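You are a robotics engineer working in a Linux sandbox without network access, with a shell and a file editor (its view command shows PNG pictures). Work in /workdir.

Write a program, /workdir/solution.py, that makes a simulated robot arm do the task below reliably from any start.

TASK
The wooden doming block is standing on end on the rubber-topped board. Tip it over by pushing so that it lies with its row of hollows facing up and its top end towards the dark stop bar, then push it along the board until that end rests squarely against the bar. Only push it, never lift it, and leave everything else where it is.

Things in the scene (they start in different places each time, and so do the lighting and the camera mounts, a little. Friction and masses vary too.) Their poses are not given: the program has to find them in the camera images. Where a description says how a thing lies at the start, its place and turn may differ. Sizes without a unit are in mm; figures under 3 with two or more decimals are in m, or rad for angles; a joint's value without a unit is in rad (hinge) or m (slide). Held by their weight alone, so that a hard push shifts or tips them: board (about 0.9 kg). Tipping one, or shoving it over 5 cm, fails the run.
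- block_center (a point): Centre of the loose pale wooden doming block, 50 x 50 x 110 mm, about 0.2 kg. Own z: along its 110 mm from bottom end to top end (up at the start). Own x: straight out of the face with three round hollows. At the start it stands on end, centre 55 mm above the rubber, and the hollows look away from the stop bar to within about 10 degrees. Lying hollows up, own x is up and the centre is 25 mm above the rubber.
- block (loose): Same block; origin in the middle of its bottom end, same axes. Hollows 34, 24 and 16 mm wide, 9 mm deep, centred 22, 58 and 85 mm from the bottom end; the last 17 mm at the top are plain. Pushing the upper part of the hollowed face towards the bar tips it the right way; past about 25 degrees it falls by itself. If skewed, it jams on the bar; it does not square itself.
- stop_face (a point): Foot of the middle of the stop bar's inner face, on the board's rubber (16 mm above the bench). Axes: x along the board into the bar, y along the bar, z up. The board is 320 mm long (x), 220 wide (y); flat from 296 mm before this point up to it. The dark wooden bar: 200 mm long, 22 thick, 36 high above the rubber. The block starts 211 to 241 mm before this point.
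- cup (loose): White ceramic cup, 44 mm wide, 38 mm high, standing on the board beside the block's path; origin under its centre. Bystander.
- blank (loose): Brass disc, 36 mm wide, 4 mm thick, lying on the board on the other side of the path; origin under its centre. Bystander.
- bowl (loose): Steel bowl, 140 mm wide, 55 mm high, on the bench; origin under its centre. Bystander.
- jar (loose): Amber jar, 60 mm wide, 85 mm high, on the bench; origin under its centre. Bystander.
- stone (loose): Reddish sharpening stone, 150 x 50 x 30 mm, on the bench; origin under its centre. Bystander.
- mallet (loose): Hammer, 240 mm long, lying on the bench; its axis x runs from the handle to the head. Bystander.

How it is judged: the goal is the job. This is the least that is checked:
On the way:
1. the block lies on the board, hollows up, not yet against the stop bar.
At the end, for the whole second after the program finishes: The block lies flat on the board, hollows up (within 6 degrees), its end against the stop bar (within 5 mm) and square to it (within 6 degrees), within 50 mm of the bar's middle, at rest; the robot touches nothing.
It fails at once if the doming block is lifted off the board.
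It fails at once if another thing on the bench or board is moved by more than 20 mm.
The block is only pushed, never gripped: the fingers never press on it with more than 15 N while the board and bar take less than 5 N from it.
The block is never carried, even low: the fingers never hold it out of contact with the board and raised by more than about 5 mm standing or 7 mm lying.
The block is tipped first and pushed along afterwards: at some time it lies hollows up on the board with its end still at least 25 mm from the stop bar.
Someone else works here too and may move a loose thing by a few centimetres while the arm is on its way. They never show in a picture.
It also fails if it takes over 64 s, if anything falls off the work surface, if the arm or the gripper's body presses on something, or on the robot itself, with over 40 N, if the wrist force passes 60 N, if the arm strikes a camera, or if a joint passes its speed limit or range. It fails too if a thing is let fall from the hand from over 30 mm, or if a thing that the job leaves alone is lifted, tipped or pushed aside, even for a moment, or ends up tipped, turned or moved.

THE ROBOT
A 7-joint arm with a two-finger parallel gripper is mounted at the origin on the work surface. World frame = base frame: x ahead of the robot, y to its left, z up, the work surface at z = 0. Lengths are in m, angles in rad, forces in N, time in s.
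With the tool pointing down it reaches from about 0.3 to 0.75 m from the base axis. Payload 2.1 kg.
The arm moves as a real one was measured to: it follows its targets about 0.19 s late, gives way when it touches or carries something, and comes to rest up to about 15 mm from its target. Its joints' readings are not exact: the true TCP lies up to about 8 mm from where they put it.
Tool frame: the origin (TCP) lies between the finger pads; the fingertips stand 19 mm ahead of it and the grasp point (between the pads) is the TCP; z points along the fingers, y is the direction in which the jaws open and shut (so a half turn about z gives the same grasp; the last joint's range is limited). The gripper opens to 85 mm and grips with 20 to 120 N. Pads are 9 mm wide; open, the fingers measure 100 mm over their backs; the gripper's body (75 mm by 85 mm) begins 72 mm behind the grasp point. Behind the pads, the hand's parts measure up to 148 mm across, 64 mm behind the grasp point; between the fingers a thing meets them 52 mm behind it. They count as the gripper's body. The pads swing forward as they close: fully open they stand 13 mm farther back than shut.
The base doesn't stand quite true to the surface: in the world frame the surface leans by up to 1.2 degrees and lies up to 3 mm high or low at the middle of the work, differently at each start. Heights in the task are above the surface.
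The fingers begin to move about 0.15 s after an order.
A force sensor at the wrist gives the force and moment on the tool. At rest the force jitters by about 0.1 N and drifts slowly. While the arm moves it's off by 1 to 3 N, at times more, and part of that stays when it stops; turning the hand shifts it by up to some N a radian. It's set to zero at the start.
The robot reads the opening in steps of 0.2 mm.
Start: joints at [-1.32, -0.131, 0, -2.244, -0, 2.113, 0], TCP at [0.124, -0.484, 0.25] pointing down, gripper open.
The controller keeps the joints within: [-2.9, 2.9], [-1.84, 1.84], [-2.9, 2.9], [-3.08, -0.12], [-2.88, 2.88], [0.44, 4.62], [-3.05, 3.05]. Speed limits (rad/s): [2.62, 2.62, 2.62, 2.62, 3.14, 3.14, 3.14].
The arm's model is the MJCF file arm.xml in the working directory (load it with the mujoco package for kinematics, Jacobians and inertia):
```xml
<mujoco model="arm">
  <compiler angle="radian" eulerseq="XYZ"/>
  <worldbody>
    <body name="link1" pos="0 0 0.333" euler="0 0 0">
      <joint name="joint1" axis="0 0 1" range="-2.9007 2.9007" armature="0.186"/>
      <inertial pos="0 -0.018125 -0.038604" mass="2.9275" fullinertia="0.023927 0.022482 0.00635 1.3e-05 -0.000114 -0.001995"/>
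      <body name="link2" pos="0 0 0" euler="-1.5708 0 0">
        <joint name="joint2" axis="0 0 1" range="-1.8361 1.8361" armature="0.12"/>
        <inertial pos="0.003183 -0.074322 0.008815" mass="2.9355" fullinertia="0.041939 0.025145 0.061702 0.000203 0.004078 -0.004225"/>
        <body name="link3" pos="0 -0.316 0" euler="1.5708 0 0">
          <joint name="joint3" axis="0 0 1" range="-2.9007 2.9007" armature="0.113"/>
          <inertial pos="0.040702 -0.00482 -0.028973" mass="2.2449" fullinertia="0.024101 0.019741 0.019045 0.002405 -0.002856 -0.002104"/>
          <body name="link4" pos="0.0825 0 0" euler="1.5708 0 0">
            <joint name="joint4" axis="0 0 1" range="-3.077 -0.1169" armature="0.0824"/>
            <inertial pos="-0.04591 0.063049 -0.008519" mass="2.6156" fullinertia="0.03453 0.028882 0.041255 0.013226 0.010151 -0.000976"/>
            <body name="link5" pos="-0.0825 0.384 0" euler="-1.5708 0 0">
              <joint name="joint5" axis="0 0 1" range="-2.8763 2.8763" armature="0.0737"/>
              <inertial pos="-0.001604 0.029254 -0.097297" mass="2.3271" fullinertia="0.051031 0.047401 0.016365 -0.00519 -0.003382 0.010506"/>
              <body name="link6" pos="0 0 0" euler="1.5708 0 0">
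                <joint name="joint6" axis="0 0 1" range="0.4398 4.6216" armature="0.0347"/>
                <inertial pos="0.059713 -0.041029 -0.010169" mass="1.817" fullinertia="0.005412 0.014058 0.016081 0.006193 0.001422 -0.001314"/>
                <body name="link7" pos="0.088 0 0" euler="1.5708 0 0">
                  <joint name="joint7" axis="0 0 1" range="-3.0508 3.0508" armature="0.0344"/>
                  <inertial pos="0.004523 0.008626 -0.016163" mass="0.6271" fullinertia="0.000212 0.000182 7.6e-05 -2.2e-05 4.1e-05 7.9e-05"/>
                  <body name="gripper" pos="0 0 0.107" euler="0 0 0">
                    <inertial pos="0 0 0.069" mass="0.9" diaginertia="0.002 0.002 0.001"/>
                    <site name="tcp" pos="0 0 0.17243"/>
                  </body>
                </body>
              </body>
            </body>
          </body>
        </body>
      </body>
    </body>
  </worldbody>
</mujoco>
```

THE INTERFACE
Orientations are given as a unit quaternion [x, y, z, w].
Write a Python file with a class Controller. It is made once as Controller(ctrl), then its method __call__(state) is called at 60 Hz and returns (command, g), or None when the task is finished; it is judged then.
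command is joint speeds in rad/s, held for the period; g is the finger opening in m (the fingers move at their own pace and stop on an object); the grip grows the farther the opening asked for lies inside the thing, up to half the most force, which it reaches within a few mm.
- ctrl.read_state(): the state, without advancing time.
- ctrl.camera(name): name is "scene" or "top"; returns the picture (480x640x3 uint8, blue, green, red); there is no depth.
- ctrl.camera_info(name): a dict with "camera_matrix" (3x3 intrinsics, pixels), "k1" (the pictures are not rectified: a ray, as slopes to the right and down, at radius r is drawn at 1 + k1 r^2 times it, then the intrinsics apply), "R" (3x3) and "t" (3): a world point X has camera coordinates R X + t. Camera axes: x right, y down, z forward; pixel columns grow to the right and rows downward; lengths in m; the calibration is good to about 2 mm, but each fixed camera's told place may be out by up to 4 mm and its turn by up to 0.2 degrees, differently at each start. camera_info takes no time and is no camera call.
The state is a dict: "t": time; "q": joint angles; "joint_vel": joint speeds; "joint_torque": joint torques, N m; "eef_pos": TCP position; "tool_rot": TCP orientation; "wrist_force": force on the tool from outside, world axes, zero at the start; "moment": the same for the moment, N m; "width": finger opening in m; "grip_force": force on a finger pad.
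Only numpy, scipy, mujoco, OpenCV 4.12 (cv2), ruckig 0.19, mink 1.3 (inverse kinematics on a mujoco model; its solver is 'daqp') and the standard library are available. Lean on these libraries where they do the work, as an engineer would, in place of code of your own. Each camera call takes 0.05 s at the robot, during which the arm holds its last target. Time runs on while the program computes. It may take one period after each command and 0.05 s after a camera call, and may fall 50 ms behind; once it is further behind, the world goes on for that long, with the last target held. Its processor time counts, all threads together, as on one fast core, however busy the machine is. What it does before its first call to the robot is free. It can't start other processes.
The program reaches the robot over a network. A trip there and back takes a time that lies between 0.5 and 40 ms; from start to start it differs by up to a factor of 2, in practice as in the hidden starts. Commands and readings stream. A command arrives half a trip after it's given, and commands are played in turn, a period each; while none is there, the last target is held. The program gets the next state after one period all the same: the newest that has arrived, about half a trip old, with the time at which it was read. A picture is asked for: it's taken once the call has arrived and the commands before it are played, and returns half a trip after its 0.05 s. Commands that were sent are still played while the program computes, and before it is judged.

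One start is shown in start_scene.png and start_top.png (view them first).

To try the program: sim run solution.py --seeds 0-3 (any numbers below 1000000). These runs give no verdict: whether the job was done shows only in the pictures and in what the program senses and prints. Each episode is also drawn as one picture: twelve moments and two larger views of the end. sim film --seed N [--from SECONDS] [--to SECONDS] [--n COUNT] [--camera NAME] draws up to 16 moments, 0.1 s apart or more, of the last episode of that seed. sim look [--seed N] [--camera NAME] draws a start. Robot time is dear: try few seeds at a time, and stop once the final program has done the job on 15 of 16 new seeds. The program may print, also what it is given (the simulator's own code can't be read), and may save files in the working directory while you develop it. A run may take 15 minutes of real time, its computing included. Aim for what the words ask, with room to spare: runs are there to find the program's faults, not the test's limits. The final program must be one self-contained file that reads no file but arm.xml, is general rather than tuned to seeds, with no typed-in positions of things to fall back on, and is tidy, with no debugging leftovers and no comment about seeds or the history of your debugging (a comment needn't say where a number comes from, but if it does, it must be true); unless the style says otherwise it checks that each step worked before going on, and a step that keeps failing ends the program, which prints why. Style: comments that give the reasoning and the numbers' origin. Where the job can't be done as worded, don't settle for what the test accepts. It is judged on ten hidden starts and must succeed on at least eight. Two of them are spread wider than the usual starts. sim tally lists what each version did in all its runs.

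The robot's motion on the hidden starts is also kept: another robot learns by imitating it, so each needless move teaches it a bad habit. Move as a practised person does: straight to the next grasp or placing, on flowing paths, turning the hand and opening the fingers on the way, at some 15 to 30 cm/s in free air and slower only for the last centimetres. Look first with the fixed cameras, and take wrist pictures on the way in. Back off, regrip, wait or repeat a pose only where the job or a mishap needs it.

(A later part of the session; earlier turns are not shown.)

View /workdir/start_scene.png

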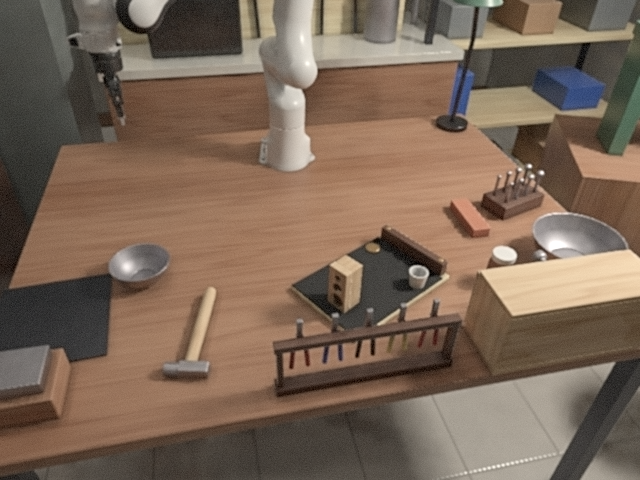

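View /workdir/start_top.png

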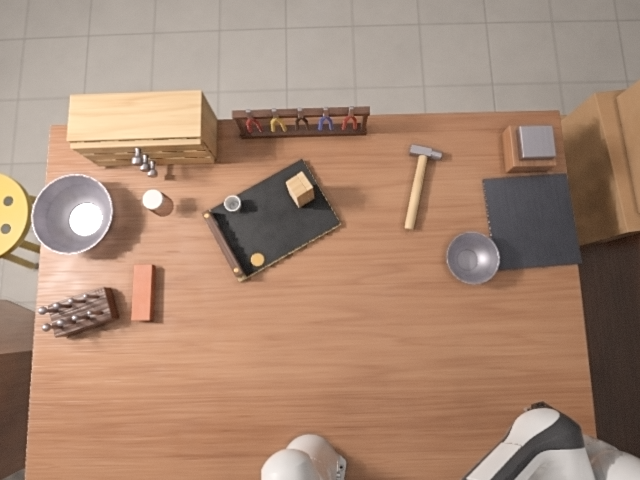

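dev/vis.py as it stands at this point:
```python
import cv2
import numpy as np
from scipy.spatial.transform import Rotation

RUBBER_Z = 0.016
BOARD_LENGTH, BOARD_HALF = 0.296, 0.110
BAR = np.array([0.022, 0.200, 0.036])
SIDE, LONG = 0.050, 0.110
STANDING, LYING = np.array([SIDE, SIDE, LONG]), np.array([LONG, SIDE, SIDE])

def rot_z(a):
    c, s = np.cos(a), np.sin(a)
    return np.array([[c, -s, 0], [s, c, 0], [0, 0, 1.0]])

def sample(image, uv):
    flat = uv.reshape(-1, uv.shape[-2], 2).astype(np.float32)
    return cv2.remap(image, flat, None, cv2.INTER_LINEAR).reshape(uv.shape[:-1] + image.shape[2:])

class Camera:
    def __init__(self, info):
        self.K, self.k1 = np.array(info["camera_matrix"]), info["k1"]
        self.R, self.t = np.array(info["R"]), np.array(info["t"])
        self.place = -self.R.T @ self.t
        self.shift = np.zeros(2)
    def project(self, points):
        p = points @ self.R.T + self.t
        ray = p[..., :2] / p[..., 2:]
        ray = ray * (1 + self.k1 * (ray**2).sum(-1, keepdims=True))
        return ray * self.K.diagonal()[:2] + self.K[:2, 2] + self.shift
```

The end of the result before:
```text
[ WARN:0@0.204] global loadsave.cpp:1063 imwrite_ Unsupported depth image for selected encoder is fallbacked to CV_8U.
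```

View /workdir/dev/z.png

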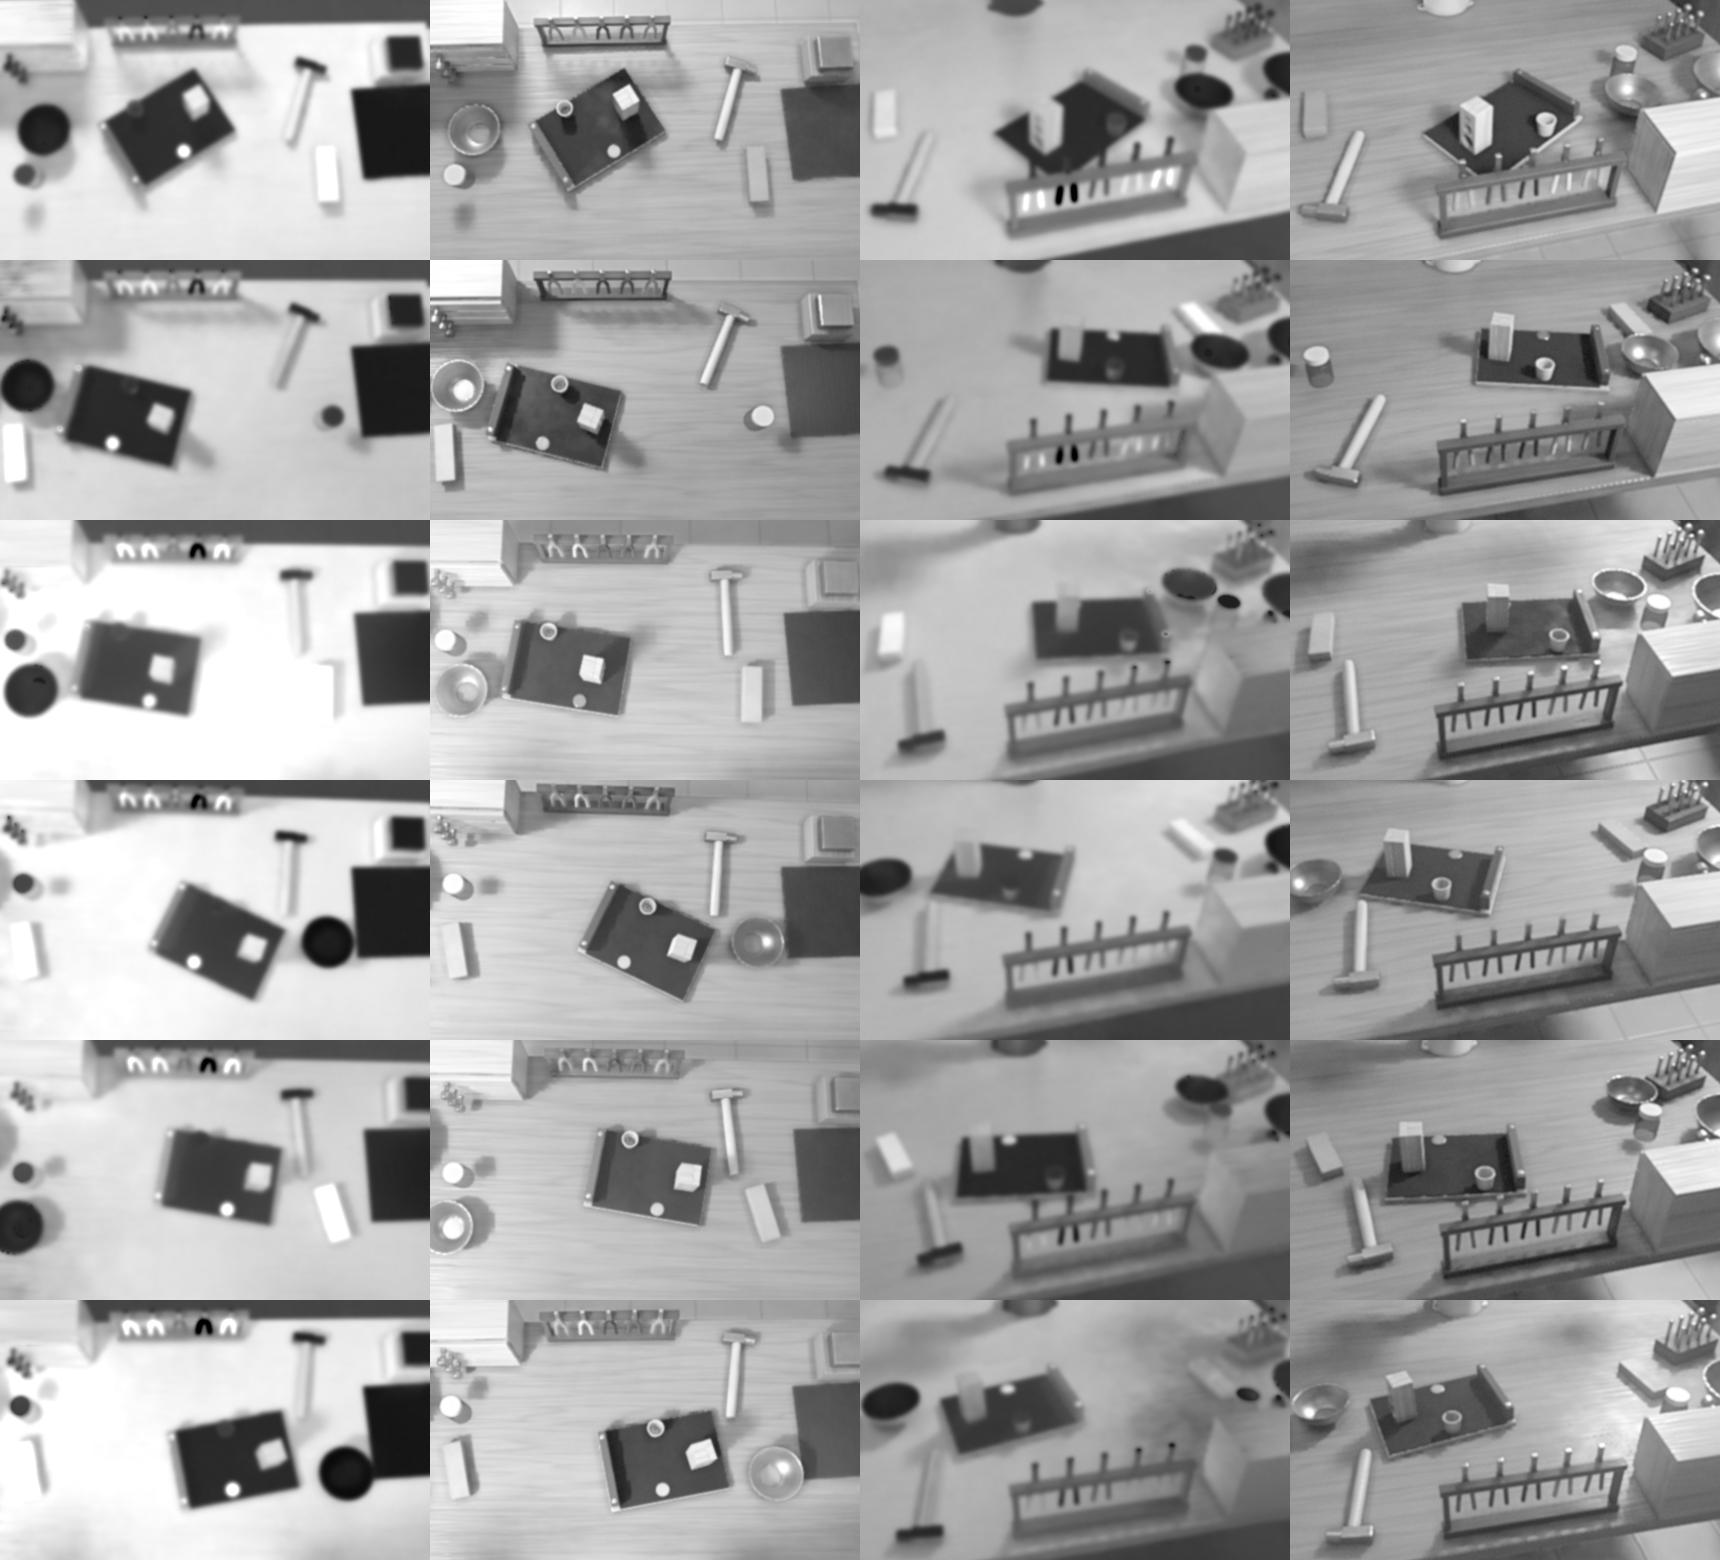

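```bash
cd /workdir; cat >> dev/vis.py <<'E'

class Frame:
    def __init__(self, origin, axes):
        self.origin, self.axes = origin, axes
    def to_world(self, p):
        return p @ self.axes.T + self.origin
    def from_world(self, p):
        return (p - self.origin) @ self.axes

def grid(xs, ys, z):
    x, y = np.meshgrid(xs, ys, indexing="ij")
    return np.stack([x, y, np.full_like(x, z)], -1)

WORK_X, WORK_Y = (0.15, 0.95), (-0.55, 0.55)

class Picture:
    def __init__(self, camera, bgr):
        self.camera = camera
        self.grey = cv2.cvtColor(bgr, cv2.COLOR_BGR2GRAY).astype(np.float32)
        warmth = cv2.blur(bgr[..., 2].astype(np.float32) - bgr[..., 0], (3, 3))
        bench = camera.project(grid(np.linspace(0.3, 0.75, 30), np.linspace(-0.4, 0.4, 50), 0))
        cold, warm = np.percentile(sample(warmth, bench), [4, 65])
        self.wood = (warmth - float(cold)) / float(warm - cold)
        self.bench_grey = float(np.median(sample(self.grey, bench)))
        self.clear = np.ones(self.grey.shape, np.float32)

def best_match(evidence, step, template, reach, angles):
    n = int(np.ceil(reach / step))
    cells = grid(np.arange(-n, n + 1) * step, np.arange(-n, n + 1) * step, 0.0)
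    best = (-np.inf, None, None)
    for angle in angles:
        p = cells @ rot_z(angle)
        kernel = template(p[..., 0], p[..., 1]).astype(np.float32)
        score = cv2.filter2D(evidence, -1, kernel, borderType=cv2.BORDER_CONSTANT)
        _, top, _, (col, row) = cv2.minMaxLoc(score)
        if top > best[0]:
            best = (top, (row, col), angle)
        yield
    return best

def rectangle(length, width, rim):
    def template(x, y):
        out = np.maximum(abs(x) - length / 2, abs(y) - width / 2)
        inside, ring = out < 0, (out >= 0) & (out < rim)
        return inside / inside.sum() - ring / ring.sum()
    return template

def find_edges(pic, points, along, bright, reach):
    """points: world (n,3); along: unit tangents; bright: world direction to brighter side"""
    uv = pic.camera.project(points)
    tangent = pic.camera.project(points + 1e-3 * along) - uv
    tangent /= np.linalg.norm(tangent, axis=1, keepdims=True)
    normal = tangent[:, ::-1] * [1, -1]
    normal *= np.sign(((pic.camera.project(points + 1e-3 * bright) - uv) * normal).sum(1))[:, None]
    steps = np.arange(-reach - 1, reach + 1.01, 0.25)
    line = uv[:, None] + steps[:, None] * normal[:, None]
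    grey = sum(sample(pic.grey, line + k * tangent[:, None]) for k in (-1, 0, 1)) / 3
    slope = (np.log(grey[:, 8:] + 20) - np.log(grey[:, :-8] + 20))
    line, steps = line[:, 4:-4], steps[4:-4]
    dark_side = sample(pic.wood, line - 3 * normal[:, None])
    bright_side = sample(pic.wood, line + 3 * normal[:, None])
    slope = slope * (dark_side < 0.45) * (bright_side - dark_side > 0.15)
    peak = slope.argmax(1)
    rows = np.arange(len(uv))
    strength = slope[rows, peak]
    near = (abs(steps - steps[peak, None]) <= 1) * np.maximum(slope - 0.7 * strength[:, None], 0)
    offset = (near * steps).sum(1) / (near.sum(1) + 1e-9)
    clear = sample(pic.clear, line).min(1) > 0.5
    good = clear & (strength > 0.2) & (abs(offset) < reach - 0.4)
    return uv + offset[:, None] * normal, normal, good, clear

def fit(residual, x, steps=3):
    for _ in range(steps):
        r = residual(x)
        J = np.stack([(residual(x + 1e-5 * e) - r) / 1e-5 for e in np.eye(len(x))], 1)
        w = 1 / np.sqrt(1 + (r / 2) ** 2)
        x = x - np.linalg.lstsq(J * w[:, None], r * w, rcond=None)[0]
    return x

from scipy.optimize import least_squares
def find_board(pics):
    top = pics[0]
    step = 0.008
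    cells = grid(np.arange(*WORK_X, step), np.arange(*WORK_Y, step), RUBBER_Z)
    uv = top.camera.project(cells)
    rubber = ((sample(top.wood, uv) < 0.35) & (sample(top.grey, uv) < 0.8 * top.bench_grey)).astype(np.float32)
    score, cell, yaw = yield from best_match(rubber, step, rectangle(BOARD_LENGTH, 2 * BOARD_HALF, 0.02), 0.21, np.radians(np.arange(0, 180, 4)))
    centre = cells[cell]
    ends = []
    for turn in (yaw, yaw + np.pi):
        bar = grid(BOARD_LENGTH / 2 + np.linspace(0.004, 0.018, 4), np.linspace(-0.07, 0.07, 15), BAR[2]) @ rot_z(turn).T + centre
        ends.append(sum(np.median(sample(p.wood, p.camera.project(bar))) for p in pics))
    yaw += np.pi * np.argmin(ends)
    origin = centre + rot_z(yaw)[:, 0] * BOARD_LENGTH / 2
    xs, ys = np.linspace(-BOARD_LENGTH + 0.01, -0.015, 36), np.linspace(-0.1, 0.1, 28)
    local = np.vstack([grid(xs, [BOARD_HALF], 0)[:, 0], grid(xs, [-BOARD_HALF], 0)[:, 0], grid([-BOARD_LENGTH], ys, 0)[0]])
    outward = np.repeat([[0, 1, 0], [0, -1, 0], [-1, 0, 0]], [len(xs), len(xs), len(ys)], 0)
    along = np.cross(outward, [0, 0, 1])
    def frame(x):
        return Frame(x[:3], Rotation.from_euler("zyx", x[3:6]).as_matrix())
    x = np.r_[origin, yaw, np.zeros(7)]
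    mean = np.r_[0, 0, RUBBER_Z, np.zeros(8)]
    sigma = np.r_[1e3, 1e3, 0.003, 1e3, 0.01, 0.01, 0.001, [1.5] * 4]
    for reach in (6, 3, 2):
        f = frame(x)
        found = [find_edges(p, f.to_world(local + x[6] * outward), along @ f.axes.T, outward @ f.axes.T, reach) for p in pics]
        shift = [p.camera.shift.copy() for p in pics]
        def residual(x):
            points = frame(x).to_world(local + x[6] * outward)
            parts = [(((p.camera.project(points) - p.camera.shift + s - uv) * n).sum(1))[good] / 0.7
                     for p, (uv, n, good, _), s in zip(pics, found, x[7:].reshape(2, 2))]
            return np.concatenate(parts + [(x - mean) / sigma])
        sol = least_squares(residual, x, loss="soft_l1", x_scale=np.minimum(sigma, [0.01]*7+[2]*4), max_nfev=6)
        x = sol.x
        for p, s in zip(pics, x[7:].reshape(2, 2)):
            p.camera.shift = s
        yield
    info = dict(score=score, ends=np.round(ends,2), x=x.round(4), n=[f[2].mean().round(2) for f in found], rms=np.median(abs(sol.fun)).round(2))
    return frame(x), info

def outline(size, eye):
    """silhouette edge points of a box (origin under its centre) as seen from eye"""
    half, eye = size / 2, eye - [0, 0, size[2] / 2]
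    axes = np.eye(3)
    points, along, inward = [], [], []
    for k in range(3):
        i, j = (k + 1) % 3, (k + 2) % 3
        for a in (-1, 1):
            for b in (-1, 1):
                if (a * eye[i] > half[i]) == (b * eye[j] > half[j]):
                    continue
                seen = np.linalg.norm(np.cross(axes[k], eye)) / np.linalg.norm(eye)
                n = int(size[k] * seen / 0.005)
                corner = a * half[i] * axes[i] + b * half[j] * axes[j]
                for s in np.linspace(-1, 1, n + 2)[1:-1]:
                    points.append(corner + s * half[k] * axes[k] + [0, 0, half[2]])
                    along.append(axes[k])
                    inward.append(-corner / np.linalg.norm(corner))
    return np.array(points), np.array(along), np.array(inward)

def block_frame(board, pose):
    return Frame(board.to_world(np.r_[pose[:2], 0]), board.axes @ rot_z(pose[2]))

def search_block(pics, board, size):
    step = 0.004
    xs, ys = np.arange(-BOARD_LENGTH - 0.01, 0.012, step), np.arange(-BOARD_HALF, BOARD_HALF, step)
    layers = []
    for z in np.linspace(0.15, 0.85, 4) * size[2]:
        cells = board.to_world(grid(xs, ys, z))
        for p in pics:
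            uv = p.camera.project(cells)
            layers.append(np.where(sample(p.clear, uv) > 0.5, np.clip(sample(p.wood, uv) / 0.5, 0, 1), np.nan))
        yield
    layers = np.array(layers)
    seen = ~np.isnan(layers)
    solid = np.where(seen.any(0), np.where(seen, layers, 1).min(0), 0.5).astype(np.float32)
    solid[(xs < -BOARD_LENGTH) | (xs > 0)] = 0
    score, (row, col), yaw = yield from best_match(solid, step, rectangle(size[0], size[1], 0.010), 0.075, np.radians(np.arange(-40, 41, 8)))
    return np.array([xs[row], ys[col], yaw]), score

def fit_block(pics, board, size, pose, reaches=(4, 3, 2)):
    for reach in reaches:
        f = block_frame(board, pose)
        found = []
        for p in pics:
            local, along, inward = outline(size, f.from_world(p.camera.place))
            found.append((p, local) + find_edges(p, f.to_world(local), along @ f.axes.T, inward @ f.axes.T, reach))
        start = pose
        def residual(x):
            f = block_frame(board, x)
            parts = [((p.camera.project(f.to_world(local)) - uv) * n).sum(1)[good] + x[3] for p, local, uv, n, good, _ in found]
            return np.concatenate(parts + [(x[:3] - start[:3]) / [0.02, 0.02, 0.3], [x[3] / 0.3]])
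        sol = least_squares(residual, np.r_[pose, 0], loss="cauchy", f_scale=0.7, x_scale=[0.002, 0.002, 0.05, 1], max_nfev=6)
        pose = sol.x[:3]
        yield
    support = (abs(sol.fun[:-4]) < 1).sum() / max(sum(f[-1].sum() for f in found), 1)
    return pose, support, found, sol.x[3]
E
cat > dev/tv.py <<'E'
import sys;sys.path.insert(0,'dev')
from vis import *
import pickle,time
np.set_printoptions(suppress=True,linewidth=200)
def run(g):
    m=0
    while True:
        t=time.process_time()
        try: next(g)
        except StopIteration as e: return e.value
        m=max(m,time.process_time()-t)
cv2.setNumThreads(1)
tiles=[]
for s in range(24):
    d=pickle.load(open(f'dev/cap/s{s}.pkl','rb'))
    t0=time.time()
    pics=[Picture(Camera(d[n+'_info']),d[n][0]) for n in('top','scene')]
    t1=time.time()
    b,info=run(find_board(pics));t2=time.time()
    p0,sc=run(search_block(pics,b,STANDING));t3=time.time()
    p,sup,found,dl=run(fit_block(pics,b,STANDING,p0));t4=time.time()
    pa=run(fit_block(pics[:1],b,STANDING,p))[0];pb=run(fit_block(pics[1:],b,STANDING,p))[0]
    k=np.array([1e3,1e3,57.3])
    print(s,'%.2f'%info['score'],info['ends'],(info['x']*np.r_[1e3,1e3,1e3,57.3,57.3,57.3,1e3,1,1,1,1]).round(1),np.array(info['n']),info['rms'])
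    print('     ',(p*k).round(1),((p0-p)*k).round(1),((pa-pb)*k).round(1),'%.2f %.2f %.2f'%(sc,sup,dl),np.diff([t0,t1,t2,t3,t4]).round(3))
    for n,f in zip(('top','scene'),found):
        c=f[0].camera.project(block_frame(b,p).to_world(np.array([0,0,.055]))).astype(int)
        im=cv2.resize(d[n][0][c[1]-30:c[1]+30,c[0]-30:c[0]+30],None,fx=4,fy=4,interpolation=cv2.INTER_CUBIC)
        for u,g,m in zip(f[2],f[4],f[0].camera.project(block_frame(b,p).to_world(f[1]))):
            cv2.circle(im,tuple(((m-c+30.5)*4).astype(int)),1,(255,0,0),-1)
            if g: cv2.circle(im,tuple(((u-c+30.5)*4).astype(int)),1,(0,255,0),-1)
        tiles.append(im)
cv2.imwrite('dev/z.png',np.vstack([np.hstack(tiles[i*8:i*8+8]) for i in range(6)]))
E
python dev/tv.py
```

View /workdir/dev/z.png

```text
0 0.78 [1.08 1.61] [658.3  45.6  19.3  56.9  -0.6  -0.2   0.3   0.6  -4.7  -0.7  -0.6] [0.85 0.82] 0.18
      [-220.5   15.9    4.4] [ 2.5 -9.9 11.6] [-1.5 -0.4  0.1] 0.49 0.63 -0.63 [0.006 0.072 0.008 0.012]
1 0.80 [1.25 0.89] [ 719.6 -104.9   14.2  300.9    0.8    0.1   -3.5    0.4    1.     0.2    0.1] [0.92 0.52] 0.13
      [-177.   -99.3  -41.9] [19.   5.3  9.9] [-1.4  3.3 -2.7] 0.46 0.09 0.01 [0.004 0.057 0.008 0.012]
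2 0.77 [1.08 1.68] [654.7  76.6  16.6  62.   -0.3   0.8  -3.1   0.2  -0.5   0.1  -0.8] [0.91 0.8 ] 0.19
      [-222.9    7.9   -8.2] [  0.9  -1.9 -15.8] [-0.  -4.4 -0.7] 0.49 0.69 -0.46 [0.003 0.058 0.009 0.013]
3 0.82 [1.36 1.33] [ 585.3 -237.6   14.7  275.7   -1.1    0.3   -2.9    0.7    0.4    0.3    0.9] [0.96 0.77] 0.16
      [-163.6  -95.6  -15.1] [-6.4  5.6  7.1] [ 3.3 -5.3 16.2] 0.56 0.13 -0.01 [0.003 0.059 0.008 0.011]
4 0.78 [1.29 1.52] [664.   62.5  16.2  61.2   0.6   0.   -2.3  -0.1  -0.2  -0.5  -1.1] [0.91 0.77] 0.17
      [-222.7   -1.7   -6.3] [0.7 3.7 6.3] [-2.1 -2.3  0.6] 0.50 0.64 -0.38 [0.002 0.058 0.008 0.012]
5 0.78 [1.24 0.95] [516.5  -9.2  14.8 255.1   0.2   1.1  -3.5  -0.2   0.5  -0.3  -0.4] [0.89 0.84] 0.15
      [-42.5   3.  -10.4] [ 0.5  3.  -5.6] [-1.5  6.5 -0.1] 0.54 0.75 -0.31 [0.003 0.06  0.008 0.012]
6 0.77 [0.89 1.34] [605.3 235.8  17.1  81.6  -0.8  -0.    0.9   0.3  -0.5   0.3   0.1] [0.71 0.91] 0.16
      [-215.2    7.6   -2.9] [  1.2   6.4 -13.1] [-0.2 -2.5 -1. ] 0.51 0.59 -0.55 [0.002 0.059 0.008 0.012]
7 0.81 [1.46 1.57] [550.1 171.8  16.5  71.5  -0.1   0.8  -3.    0.7  -0.3   0.3  -1. ] [0.87 0.73] 0.23
      [-232.5   12.9    6.5] [-1.5  1.1 17.5] [ 1.4 -6.8 -8.5] 0.53 0.50 -0.46 [0.002 0.058 0.008 0.011]
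8 0.80 [1.31 0.71] [604.5  -8.6  12.6 289.7   0.4  -0.   -3.   -0.2   1.2  -0.2   0.9] [0.87 0.6 ] 0.14
      [-129.8  -86.1  -32.9] [-0.2  0.1  0.9] [ 0.1 -0.   0.4] 0.50 0.02 0.00 [0.003 0.059 0.008 0.009]
9 0.80 [1.28 1.28] [487.6   1.1  16.  109.    0.7  -0.2  -4.3   0.4  -0.1   0.4  -1.3] [0.93 0.9 ] 0.09
      [-218.4   12.2    7.3] [ 4.4 -2.2 16.7] [ 0.  -2.5 -3.5] 0.50 0.74 -0.19 [0.002 0.058 0.008 0.011]
10 0.79 [0.92 1.63] [581.    0.1  14.8  65.8   0.7   0.7  -3.1   0.4   0.6   0.4  -0.2] [0.9  0.81] 0.2
      [-114.4   99.8   -3.7] [  8.4 -13.8  -4.3] [-4.9  2.1 -1.3] 0.56 0.15 -0.03 [0.002 0.057 0.008 0.01 ]
11 0.78 [1.26 1.45] [594.   37.1  14.7  57.8  -0.3  -0.2  -2.9  -1.2   0.5  -0.4   0.6] [0.95 0.79] 0.15
      [-236.    14.5   -6.5] [ -2.   -4.5 -17.5] [ 0.4 -5.1 -1.7] 0.51 0.60 -0.45 [0.002 0.056 0.008 0.011]
12 0.80 [1.28 1.53] [666.2  93.2  14.6  67.8  -0.6  -0.4  -3.5  -0.6   0.1  -0.5   1.2] [0.97 0.71] 0.12
      [-230.2   -8.1   -6.8] [ 0.2 -5.9 -9.2] [-0.1 -4.7  0.3] 0.52 0.70 -0.38 [0.002 0.059 0.008 0.012]
13 0.78 [1.45 1.12] [451.8 -22.8  15.7 253.5   0.3   0.3  -3.5  -3.2  -0.4  -2.1  -0.5] [0.93 0.87] 0.14
      [-49.1 -15.   -4.1] [ -0.9   1.  -11.9] [11.3  6.7  2.3] 0.58 0.32 0.90 [0.002 0.058 0.008 0.011]
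14 0.81 [1.3  1.03] [622.  -89.2  15.  294.8  -0.2  -0.3  -3.5  -0.4   0.1  -0.4   0.4] [0.91 0.54] 0.12
      [-202.9  -93.1    4.8] [8.9 3.1 3.2] [-2.9 -8.2 -3.9] 0.59 0.09 -0.00 [0.003 0.058 0.008 0.012]
15 0.80 [1.24 1.53] [578.2 120.3  14.5  58.7  -0.2   0.8  -3.1  -0.6   0.5  -0.1   0.4] [0.91 0.81] 0.15
      [-223.7  -11.3   -3.6] [ 1.7 -2.7  3.6] [ 1.4 -6.3  1.4] 0.56 0.63 -0.31 [0.003 0.058 0.008 0.012]
16 0.79 [1.34 1.26] [466.7 -27.8  14.4 259.5   0.2  -0.3  -3.7   2.1   1.2   1.5  -0.1] [0.92 0.81] 0.14
      [-60.2  14.    3.4] [-1.8  4.  -3.4] [-0.3  2.7  5.1] 0.58 0.64 -0.06 [0.002 0.059 0.008 0.012]
17 0.83 [1.48 1.59] [621.4  38.7  13.8  81.1  -0.3   0.9  -2.2  -1.3   0.6  -0.4   0.8] [0.83 0.85] 0.28
      [-172.9  105.6   29.2] [  2.9 -11.6   2.8] [6.  8.4 5.5] 0.48 0.12 -0.05 [0.003 0.057 0.008 0.012]
18 0.78 [1.26 1.41] [587.9 195.4  15.   61.2  -0.6   0.3  -3.9  -0.1   0.2   0.4   0.4] [0.94 0.85] 0.12
      [-210.     1.4   -0.9] [-0.   0.6  0.9] [ 0.  -6.7 -0.6] 0.57 0.60 -0.05 [0.002 0.059 0.009 0.012]
19 0.77 [1.33 1.49] [674.1 187.5  16.9  60.   -0.3   0.5  -3.1  -0.6  -1.2  -1.3  -1.1] [0.88 0.82] 0.16
      [-231.1    7.6   -1.3] [ 1.1 -1.6  1.3] [-1.1 -5.2 -1.7] 0.56 0.63 -0.26 [0.003 0.058 0.008 0.011]
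20 0.80 [1.19 1.28] [595.9 187.   14.7  91.5  -0.5  -0.7  -3.4   0.2   0.2   0.3   1. ] [0.95 0.86] 0.16
      [-139.6   92.8  -40.6] [-6.4 -6.8  8.6] [ 2.7  2.  -2.5] 0.52 0.14 -0.03 [0.002 0.057 0.008 0.011]
21 0.81 [1.17 1.63] [633.3  78.1  16.1  61.7   0.5  -0.3  -2.7  -0.9  -0.2  -1.1  -1. ] [0.92 0.84] 0.19
      [-221.9   14.8   -6.6] [-0.1  3.2 -9.4] [ 0.6 -4.5  0.9] 0.53 0.61 -0.35 [0.003 0.059 0.008 0.012]
22 0.82 [1.11 1.63] [515.8  -1.3  15.3 100.5   0.7  -0.3  -3.4   1.4   0.4   0.8  -0.4] [0.9  0.86] 0.13
      [-227.4   15.4    6.1] [ 1.4 -1.4 -6.1] [-0.5 -4.  -2.6] 0.53 0.52 -0.26 [0.002 0.059 0.009 0.012]
23 0.81 [1.16 1.73] [581.9  72.1  16.5  63.2  -0.4  -0.2  -3.4   0.9  -0.6   0.4  -0.4] [0.92 0.81] 0.16
      [-184.3   97.5  -14. ] [  6.3 -11.5   6. ] [-3.7  1.7 -5. ] 0.57 0.18 -0.05 [0.003 0.057 0.008 0.012]
```

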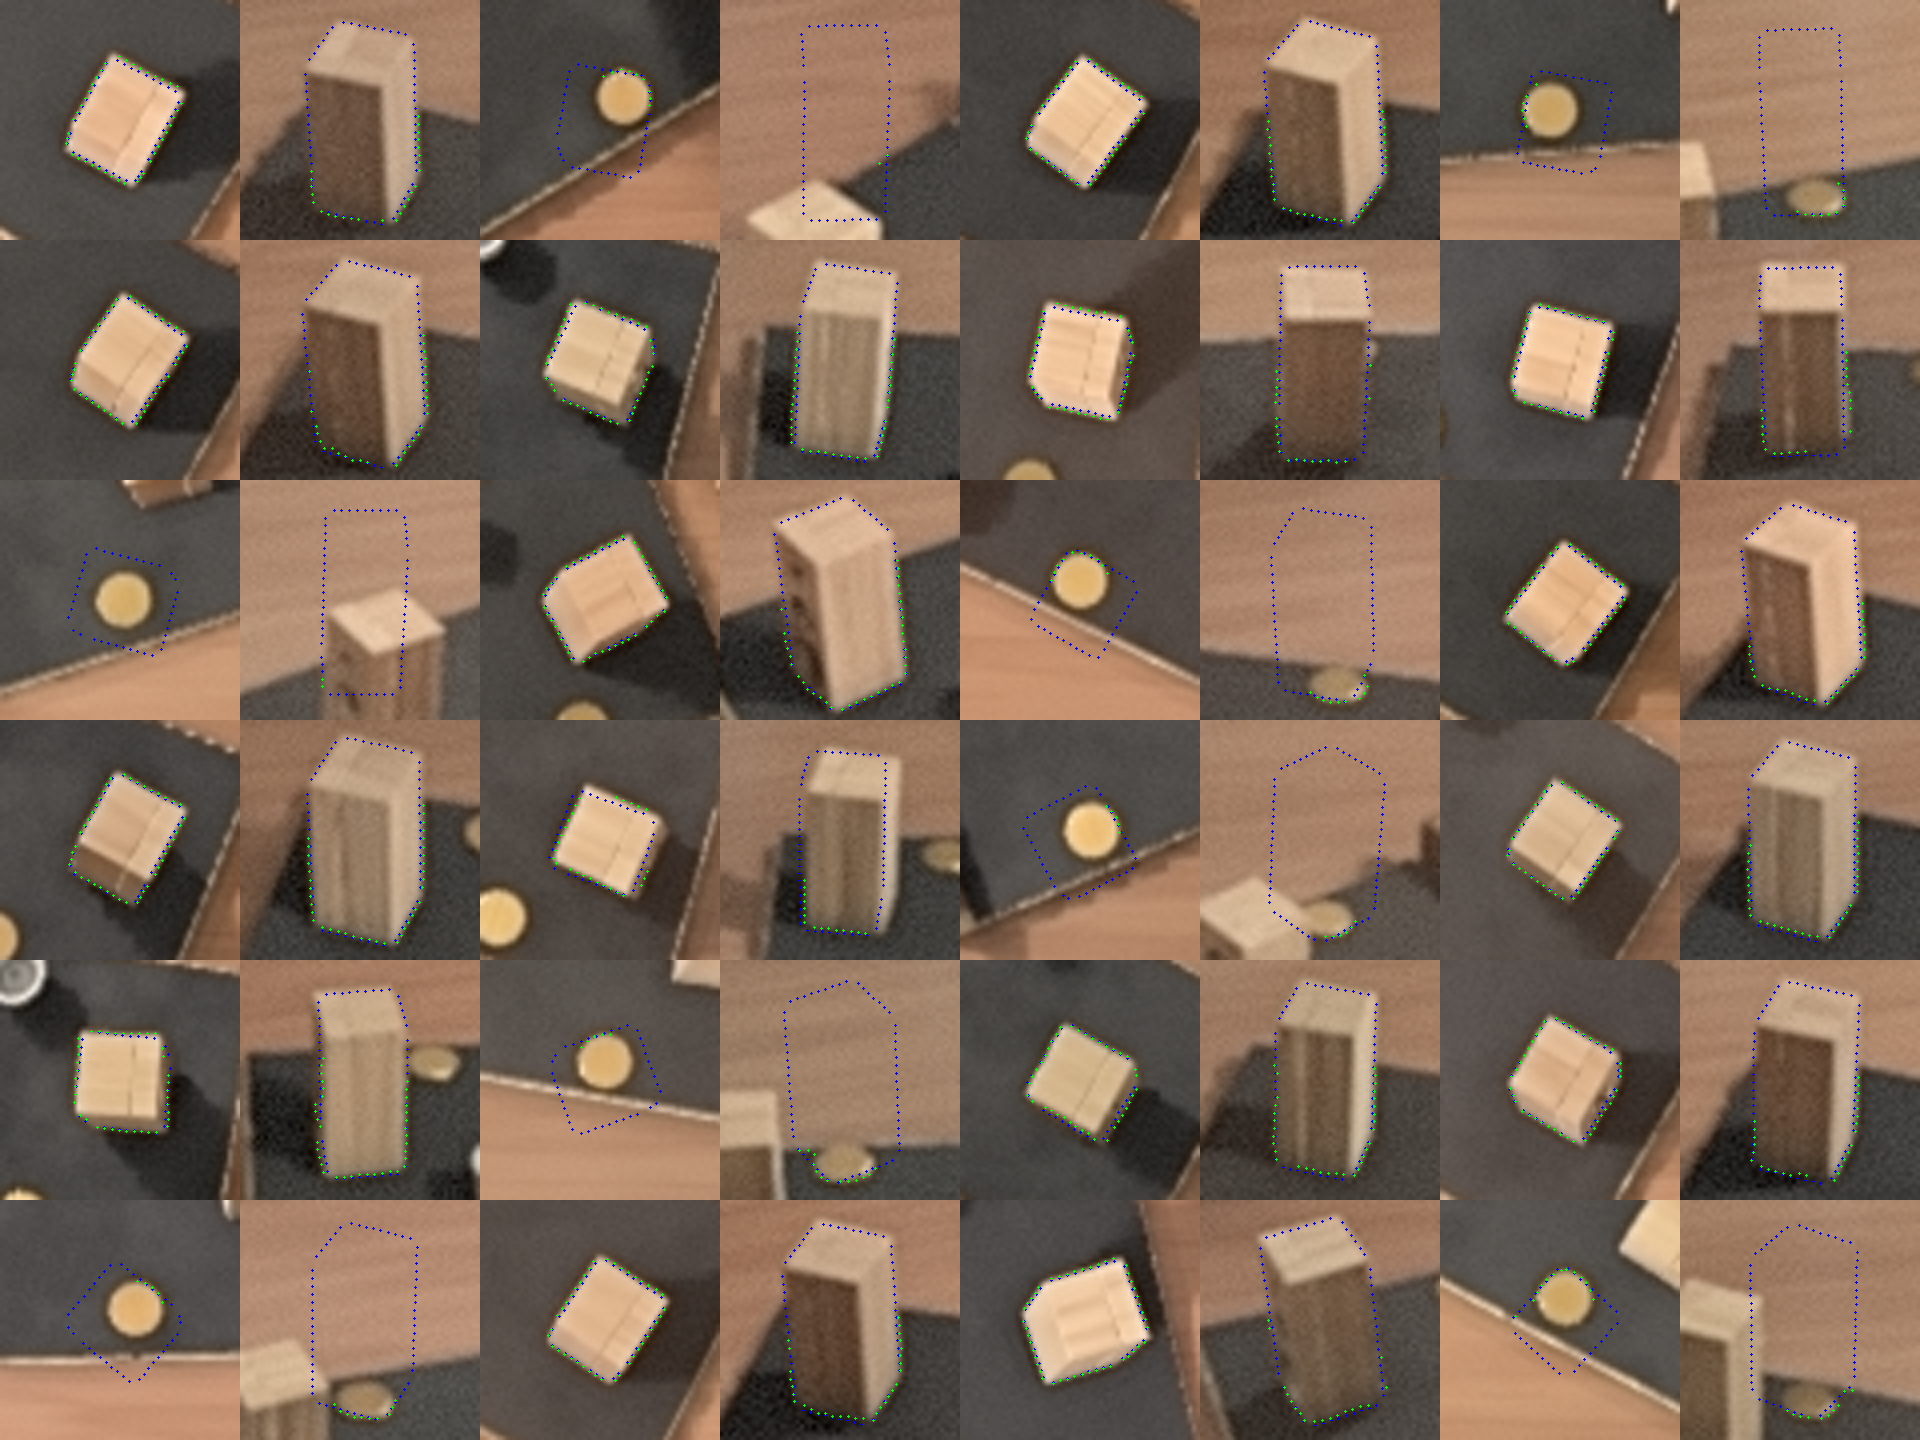

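```bash
cd /workdir; python - <<'E'
s=open('dev/vis.py').read()
a=s.index("    ends = []");b=s.index("    origin = centre")
s=s[:a]+'''    rough = Frame(centre + rot_z(yaw)[:, 0] * BOARD_LENGTH / 2, rot_z(yaw))
    pose, ends = yield from search_block(pics, rough, STANDING)
    yaw += np.pi * (pose[0] > -BOARD_LENGTH / 2)
'''+s[b:]
s=s.replace("slope = (np.log(grey[:, 8:] + 20) - np.log(grey[:, :-8] + 20))","slope = (grey[:, 8:] - grey[:, :-8]) / pic.bench_grey")
s=s.replace("strength > 0.2","strength > 0.08")
s=s.replace("np.linspace(0.15, 0.85, 4) * size[2]","np.linspace(0, 1, 4) * size[2]")
s=s.replace("np.clip(sample(p.wood, uv) / 0.5, 0, 1)","np.clip((sample(p.wood, uv) - 0.15) / 0.3, 0, 1)")
s=s.replace("        return inside / inside.sum() - ring / ring.sum()","        return inside / inside.sum() - 0.5 * ring / ring.sum()")
open('dev/vis.py','w').write(s)
E
python dev/tv.py
```

View /workdir/dev/z.png

```text
0 0.82 0.65 [658.8  45.7  20.   56.9  -0.6  -0.2   0.7   0.5  -4.6  -0.8  -0.6] [0.92 0.82] 0.2
      [-220.5   16.1    4.8] [-1.5  1.9 -4.8] [-1.5 -0.4 -0.3] 0.85 0.69 -0.40 [0.006 0.079 0.009 0.013]
1 0.82 0.83 [570.7 142.4  13.  120.8   1.1  -0.1  -2.7  -1.6   1.4  -1.4   0.4] [0.93 0.75] 0.14
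      [-231.6   -2.6   -0.7] [-2.4  0.6  0.7] [-3.4 -1.2 -0. ] 0.86 0.80 -0.20 [0.005 0.073 0.009 0.014]
2 0.81 0.83 [654.4  77.3  16.5  62.1  -0.1   0.8  -2.6   0.3  -0.6  -0.3  -0.8] [0.91 0.83] 0.17
      [-222.9    8.2   -8.2] [ 0.9  1.8 -7.8] [-0.6 -4.2 -1.5] 0.84 0.70 -0.19 [0.003 0.073 0.009 0.013]
3 0.83 0.86 [555.9  54.6  15.   95.7  -1.    0.3  -2.4   0.8   0.1   0.3   0.8] [0.96 0.87] 0.14
      [-238.2   -1.5   -3.4] [ 0.2  3.5 -4.6] [-0.8 -7.2 -0.1] 0.83 0.71 -0.10 [0.004 0.072 0.009 0.013]
4 0.82 0.77 [664.3  62.7  16.3  61.1   0.5   0.   -1.6  -0.2  -0.3  -0.5  -1.2] [0.94 0.79] 0.18
      [-222.8   -1.6   -6.1] [ 0.8  3.6 -1.9] [-1.3 -2.5  0.3] 0.81 0.68 -0.08 [0.003 0.075 0.009 0.013]
5 0.82 0.87 [588.2 264.2  16.1  75.    0.4   1.2  -2.9  -0.3  -0.2  -0.4  -1.3] [0.93 0.86] 0.14
      [-239.8   -3.    -9.8] [ 1.8  1.  -6.2] [ 0.5 -5.7  0.5] 0.88 0.76 -0.16 [0.004 0.072 0.009 0.013]
6 0.81 0.75 [605.  235.5  17.1  81.6  -0.7  -0.1   1.    0.2  -0.5   0.3   0.1] [0.76 0.92] 0.18
      [-215.3    7.3   -2.1] [ 1.3  6.7 -5.9] [-0.4 -2.1 -1.4] 0.77 0.68 -0.38 [0.004 0.074 0.009 0.012]
7 0.83 0.82 [550.9 173.   17.1  71.5  -0.6   0.5  -1.2   0.7  -0.7   0.3  -1. ] [0.92 0.83] 0.29
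      [-234.1   14.     6.2] [0.1 4.  1.8] [ 0.3 -5.7 -5.5] 0.84 0.61 -0.29 [0.002 0.072 0.009 0.013]
8 0.82 0.85 [505.7 268.3  13.1 109.7   0.5  -0.   -2.7  -0.1   1.2  -0.    0.7] [0.98 0.87] 0.13
      [-214.7   -3.7   -0.9] [ 4.7  1.7 -7.1] [-4.1 -5.4 -1.1] 0.84 0.72 -0.14 [0.003 0.076 0.009 0.012]
9 0.82 0.86 [487.9   1.4  16.  109.    0.9  -0.3  -4.    0.5   0.1   0.2  -1.3] [0.95 0.9 ] 0.1
      [-218.6   12.4    7.8] [0.6 1.6 0.2] [-0.1 -3.  -3.2] 0.87 0.70 0.01 [0.003 0.072 0.009 0.013]
10 0.82 0.84 [581.1   1.3  14.9  66.    0.7   0.4  -2.3   0.5   0.5   0.2  -0.2] [0.88 0.8 ] 0.24
      [-225.4   -8.9    4.3] [-4.6  2.9  3.7] [-1.1 -4.4 -0.8] 0.83 0.73 -0.10 [0.003 0.074 0.009 0.012]
11 0.82 0.86 [594.3  37.3  14.7  57.7  -0.3  -0.2  -2.5  -1.2   0.4  -0.5   0.6] [0.96 0.79] 0.13
      [-236.3   14.8   -6.4] [-1.7  3.2 -1.6] [-0.2 -4.  -1.1] 0.83 0.62 -0.20 [0.002 0.07  0.009 0.012]
12 0.82 0.87 [667.   91.8  14.7  67.7  -0.5  -0.3  -3.1  -1.1   0.2  -0.3   0.9] [0.98 0.77] 0.16
      [-229.4   -7.9   -8.1] [-0.6  1.9  0.1] [-1.3 -3.7  1.4] 0.85 0.71 -0.03 [0.003 0.073 0.009 0.013]
13 0.81 0.86 [533.5 256.   15.4  73.5   0.5   0.4  -3.2  -0.1   0.1  -0.3  -0.7] [0.97 0.88] 0.13
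      [-239.1   13.3   -9.3] [ 1.1  4.7 -6.7] [ 3.  -7.2  0.1] 0.86 0.55 -0.21 [0.003 0.07  0.009 0.012]
14 0.83 0.84 [503.8 170.6  15.6 114.9  -0.1  -0.4  -3.4   1.3   0.2   0.8  -0.1] [0.94 0.83] 0.1
      [-212.     1.6    3. ] [-2.   0.4  5. ] [ 6.  -2.9 -1.8] 0.84 0.46 -0.01 [0.003 0.072 0.009 0.013]
15 0.82 0.86 [578.5 120.   14.5  58.7  -0.1   0.9  -2.9  -0.8   0.5  -0.2   0.2] [0.94 0.81] 0.14
      [-223.6  -10.8   -3.6] [-2.4  0.8 -4.4] [ 0.5 -5.3  1.4] 0.81 0.64 -0.10 [0.002 0.072 0.009 0.012]
16 0.82 0.86 [518.  248.1  14.1  79.5   0.6  -0.1  -3.4   1.7   1.    1.5   0.2] [0.94 0.87] 0.13
      [-220.   -13.6    3.5] [-2.  -0.4  4.5] [-0.9 -3.5  7.2] 0.86 0.62 0.34 [0.003 0.072 0.009 0.013]
17 0.83 0.88 [621.7  39.   13.8  81.1  -0.3   0.8  -1.7  -1.4   0.6  -0.4   0.8] [0.9  0.87] 0.31
      [-236.7   -1.2    8.5] [-1.3  3.2 -0.5] [ 1.  -5.7 -4.5] 0.86 0.73 -0.30 [0.002 0.07  0.009 0.013]
18 0.81 0.84 [588.  195.4  15.1  61.3  -0.5   0.3  -3.5  -0.2   0.3   0.4   0.3] [0.94 0.87] 0.11
      [-209.2    0.8   -2.7] [-0.8  5.2 -5.3] [ 3.6 -6.2  1.5] 0.80 0.64 0.46 [0.003 0.073 0.009 0.013]
19 0.81 0.72 [674.3 188.4  17.1  60.   -0.5   0.4  -2.   -0.4  -1.7  -1.5  -1. ] [0.92 0.82] 0.16
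      [-231.6    8.4   -0.5] [1.6 1.6 8.5] [-1.5 -4.3 -2.3] 0.80 0.68 -0.05 [0.003 0.07  0.009 0.011]
20 0.81 0.87 [596.  187.2  14.6  91.6  -0.4  -0.7  -3.    0.1   0.2   0.2   1. ] [0.98 0.86] 0.14
      [-229.2  -12.5    9.5] [-0.8  2.5 -1.5] [-0.4 -4.9 -0.4] 0.84 0.74 -0.05 [0.003 0.071 0.009 0.012]
21 0.83 0.69 [634.3  80.2  16.6  61.9   0.2  -0.8  -0.9  -0.5  -0.6  -1.3  -0.9] [0.92 0.84] 0.22
      [-224.    16.3   -6.5] [-2.   5.7 -1.5] [ 0.1 -2.2  0.7] 0.80 0.68 -0.22 [0.002 0.071 0.009 0.013]
22 0.82 0.81 [515.8  -1.1  15.3 100.4   0.8  -0.3  -3.1   1.5   0.4   0.7  -0.4] [0.88 0.87] 0.14
      [-227.3   15.5    6.7] [1.3 2.5 1.3] [-0.7 -4.4 -2.8] 0.83 0.60 -0.07 [0.003 0.074 0.009 0.012]
23 0.83 0.71 [582.1  71.8  16.4  63.2  -0.3  -0.2  -3.2   0.7  -0.5   0.4  -0.5] [0.93 0.83] 0.17
      [-220.1   11.6   -4.3] [-1.9  2.4 -3.7] [-1.2 -5.   0.1] 0.78 0.64 -0.03 [0.002 0.07  0.009 0.013]
```

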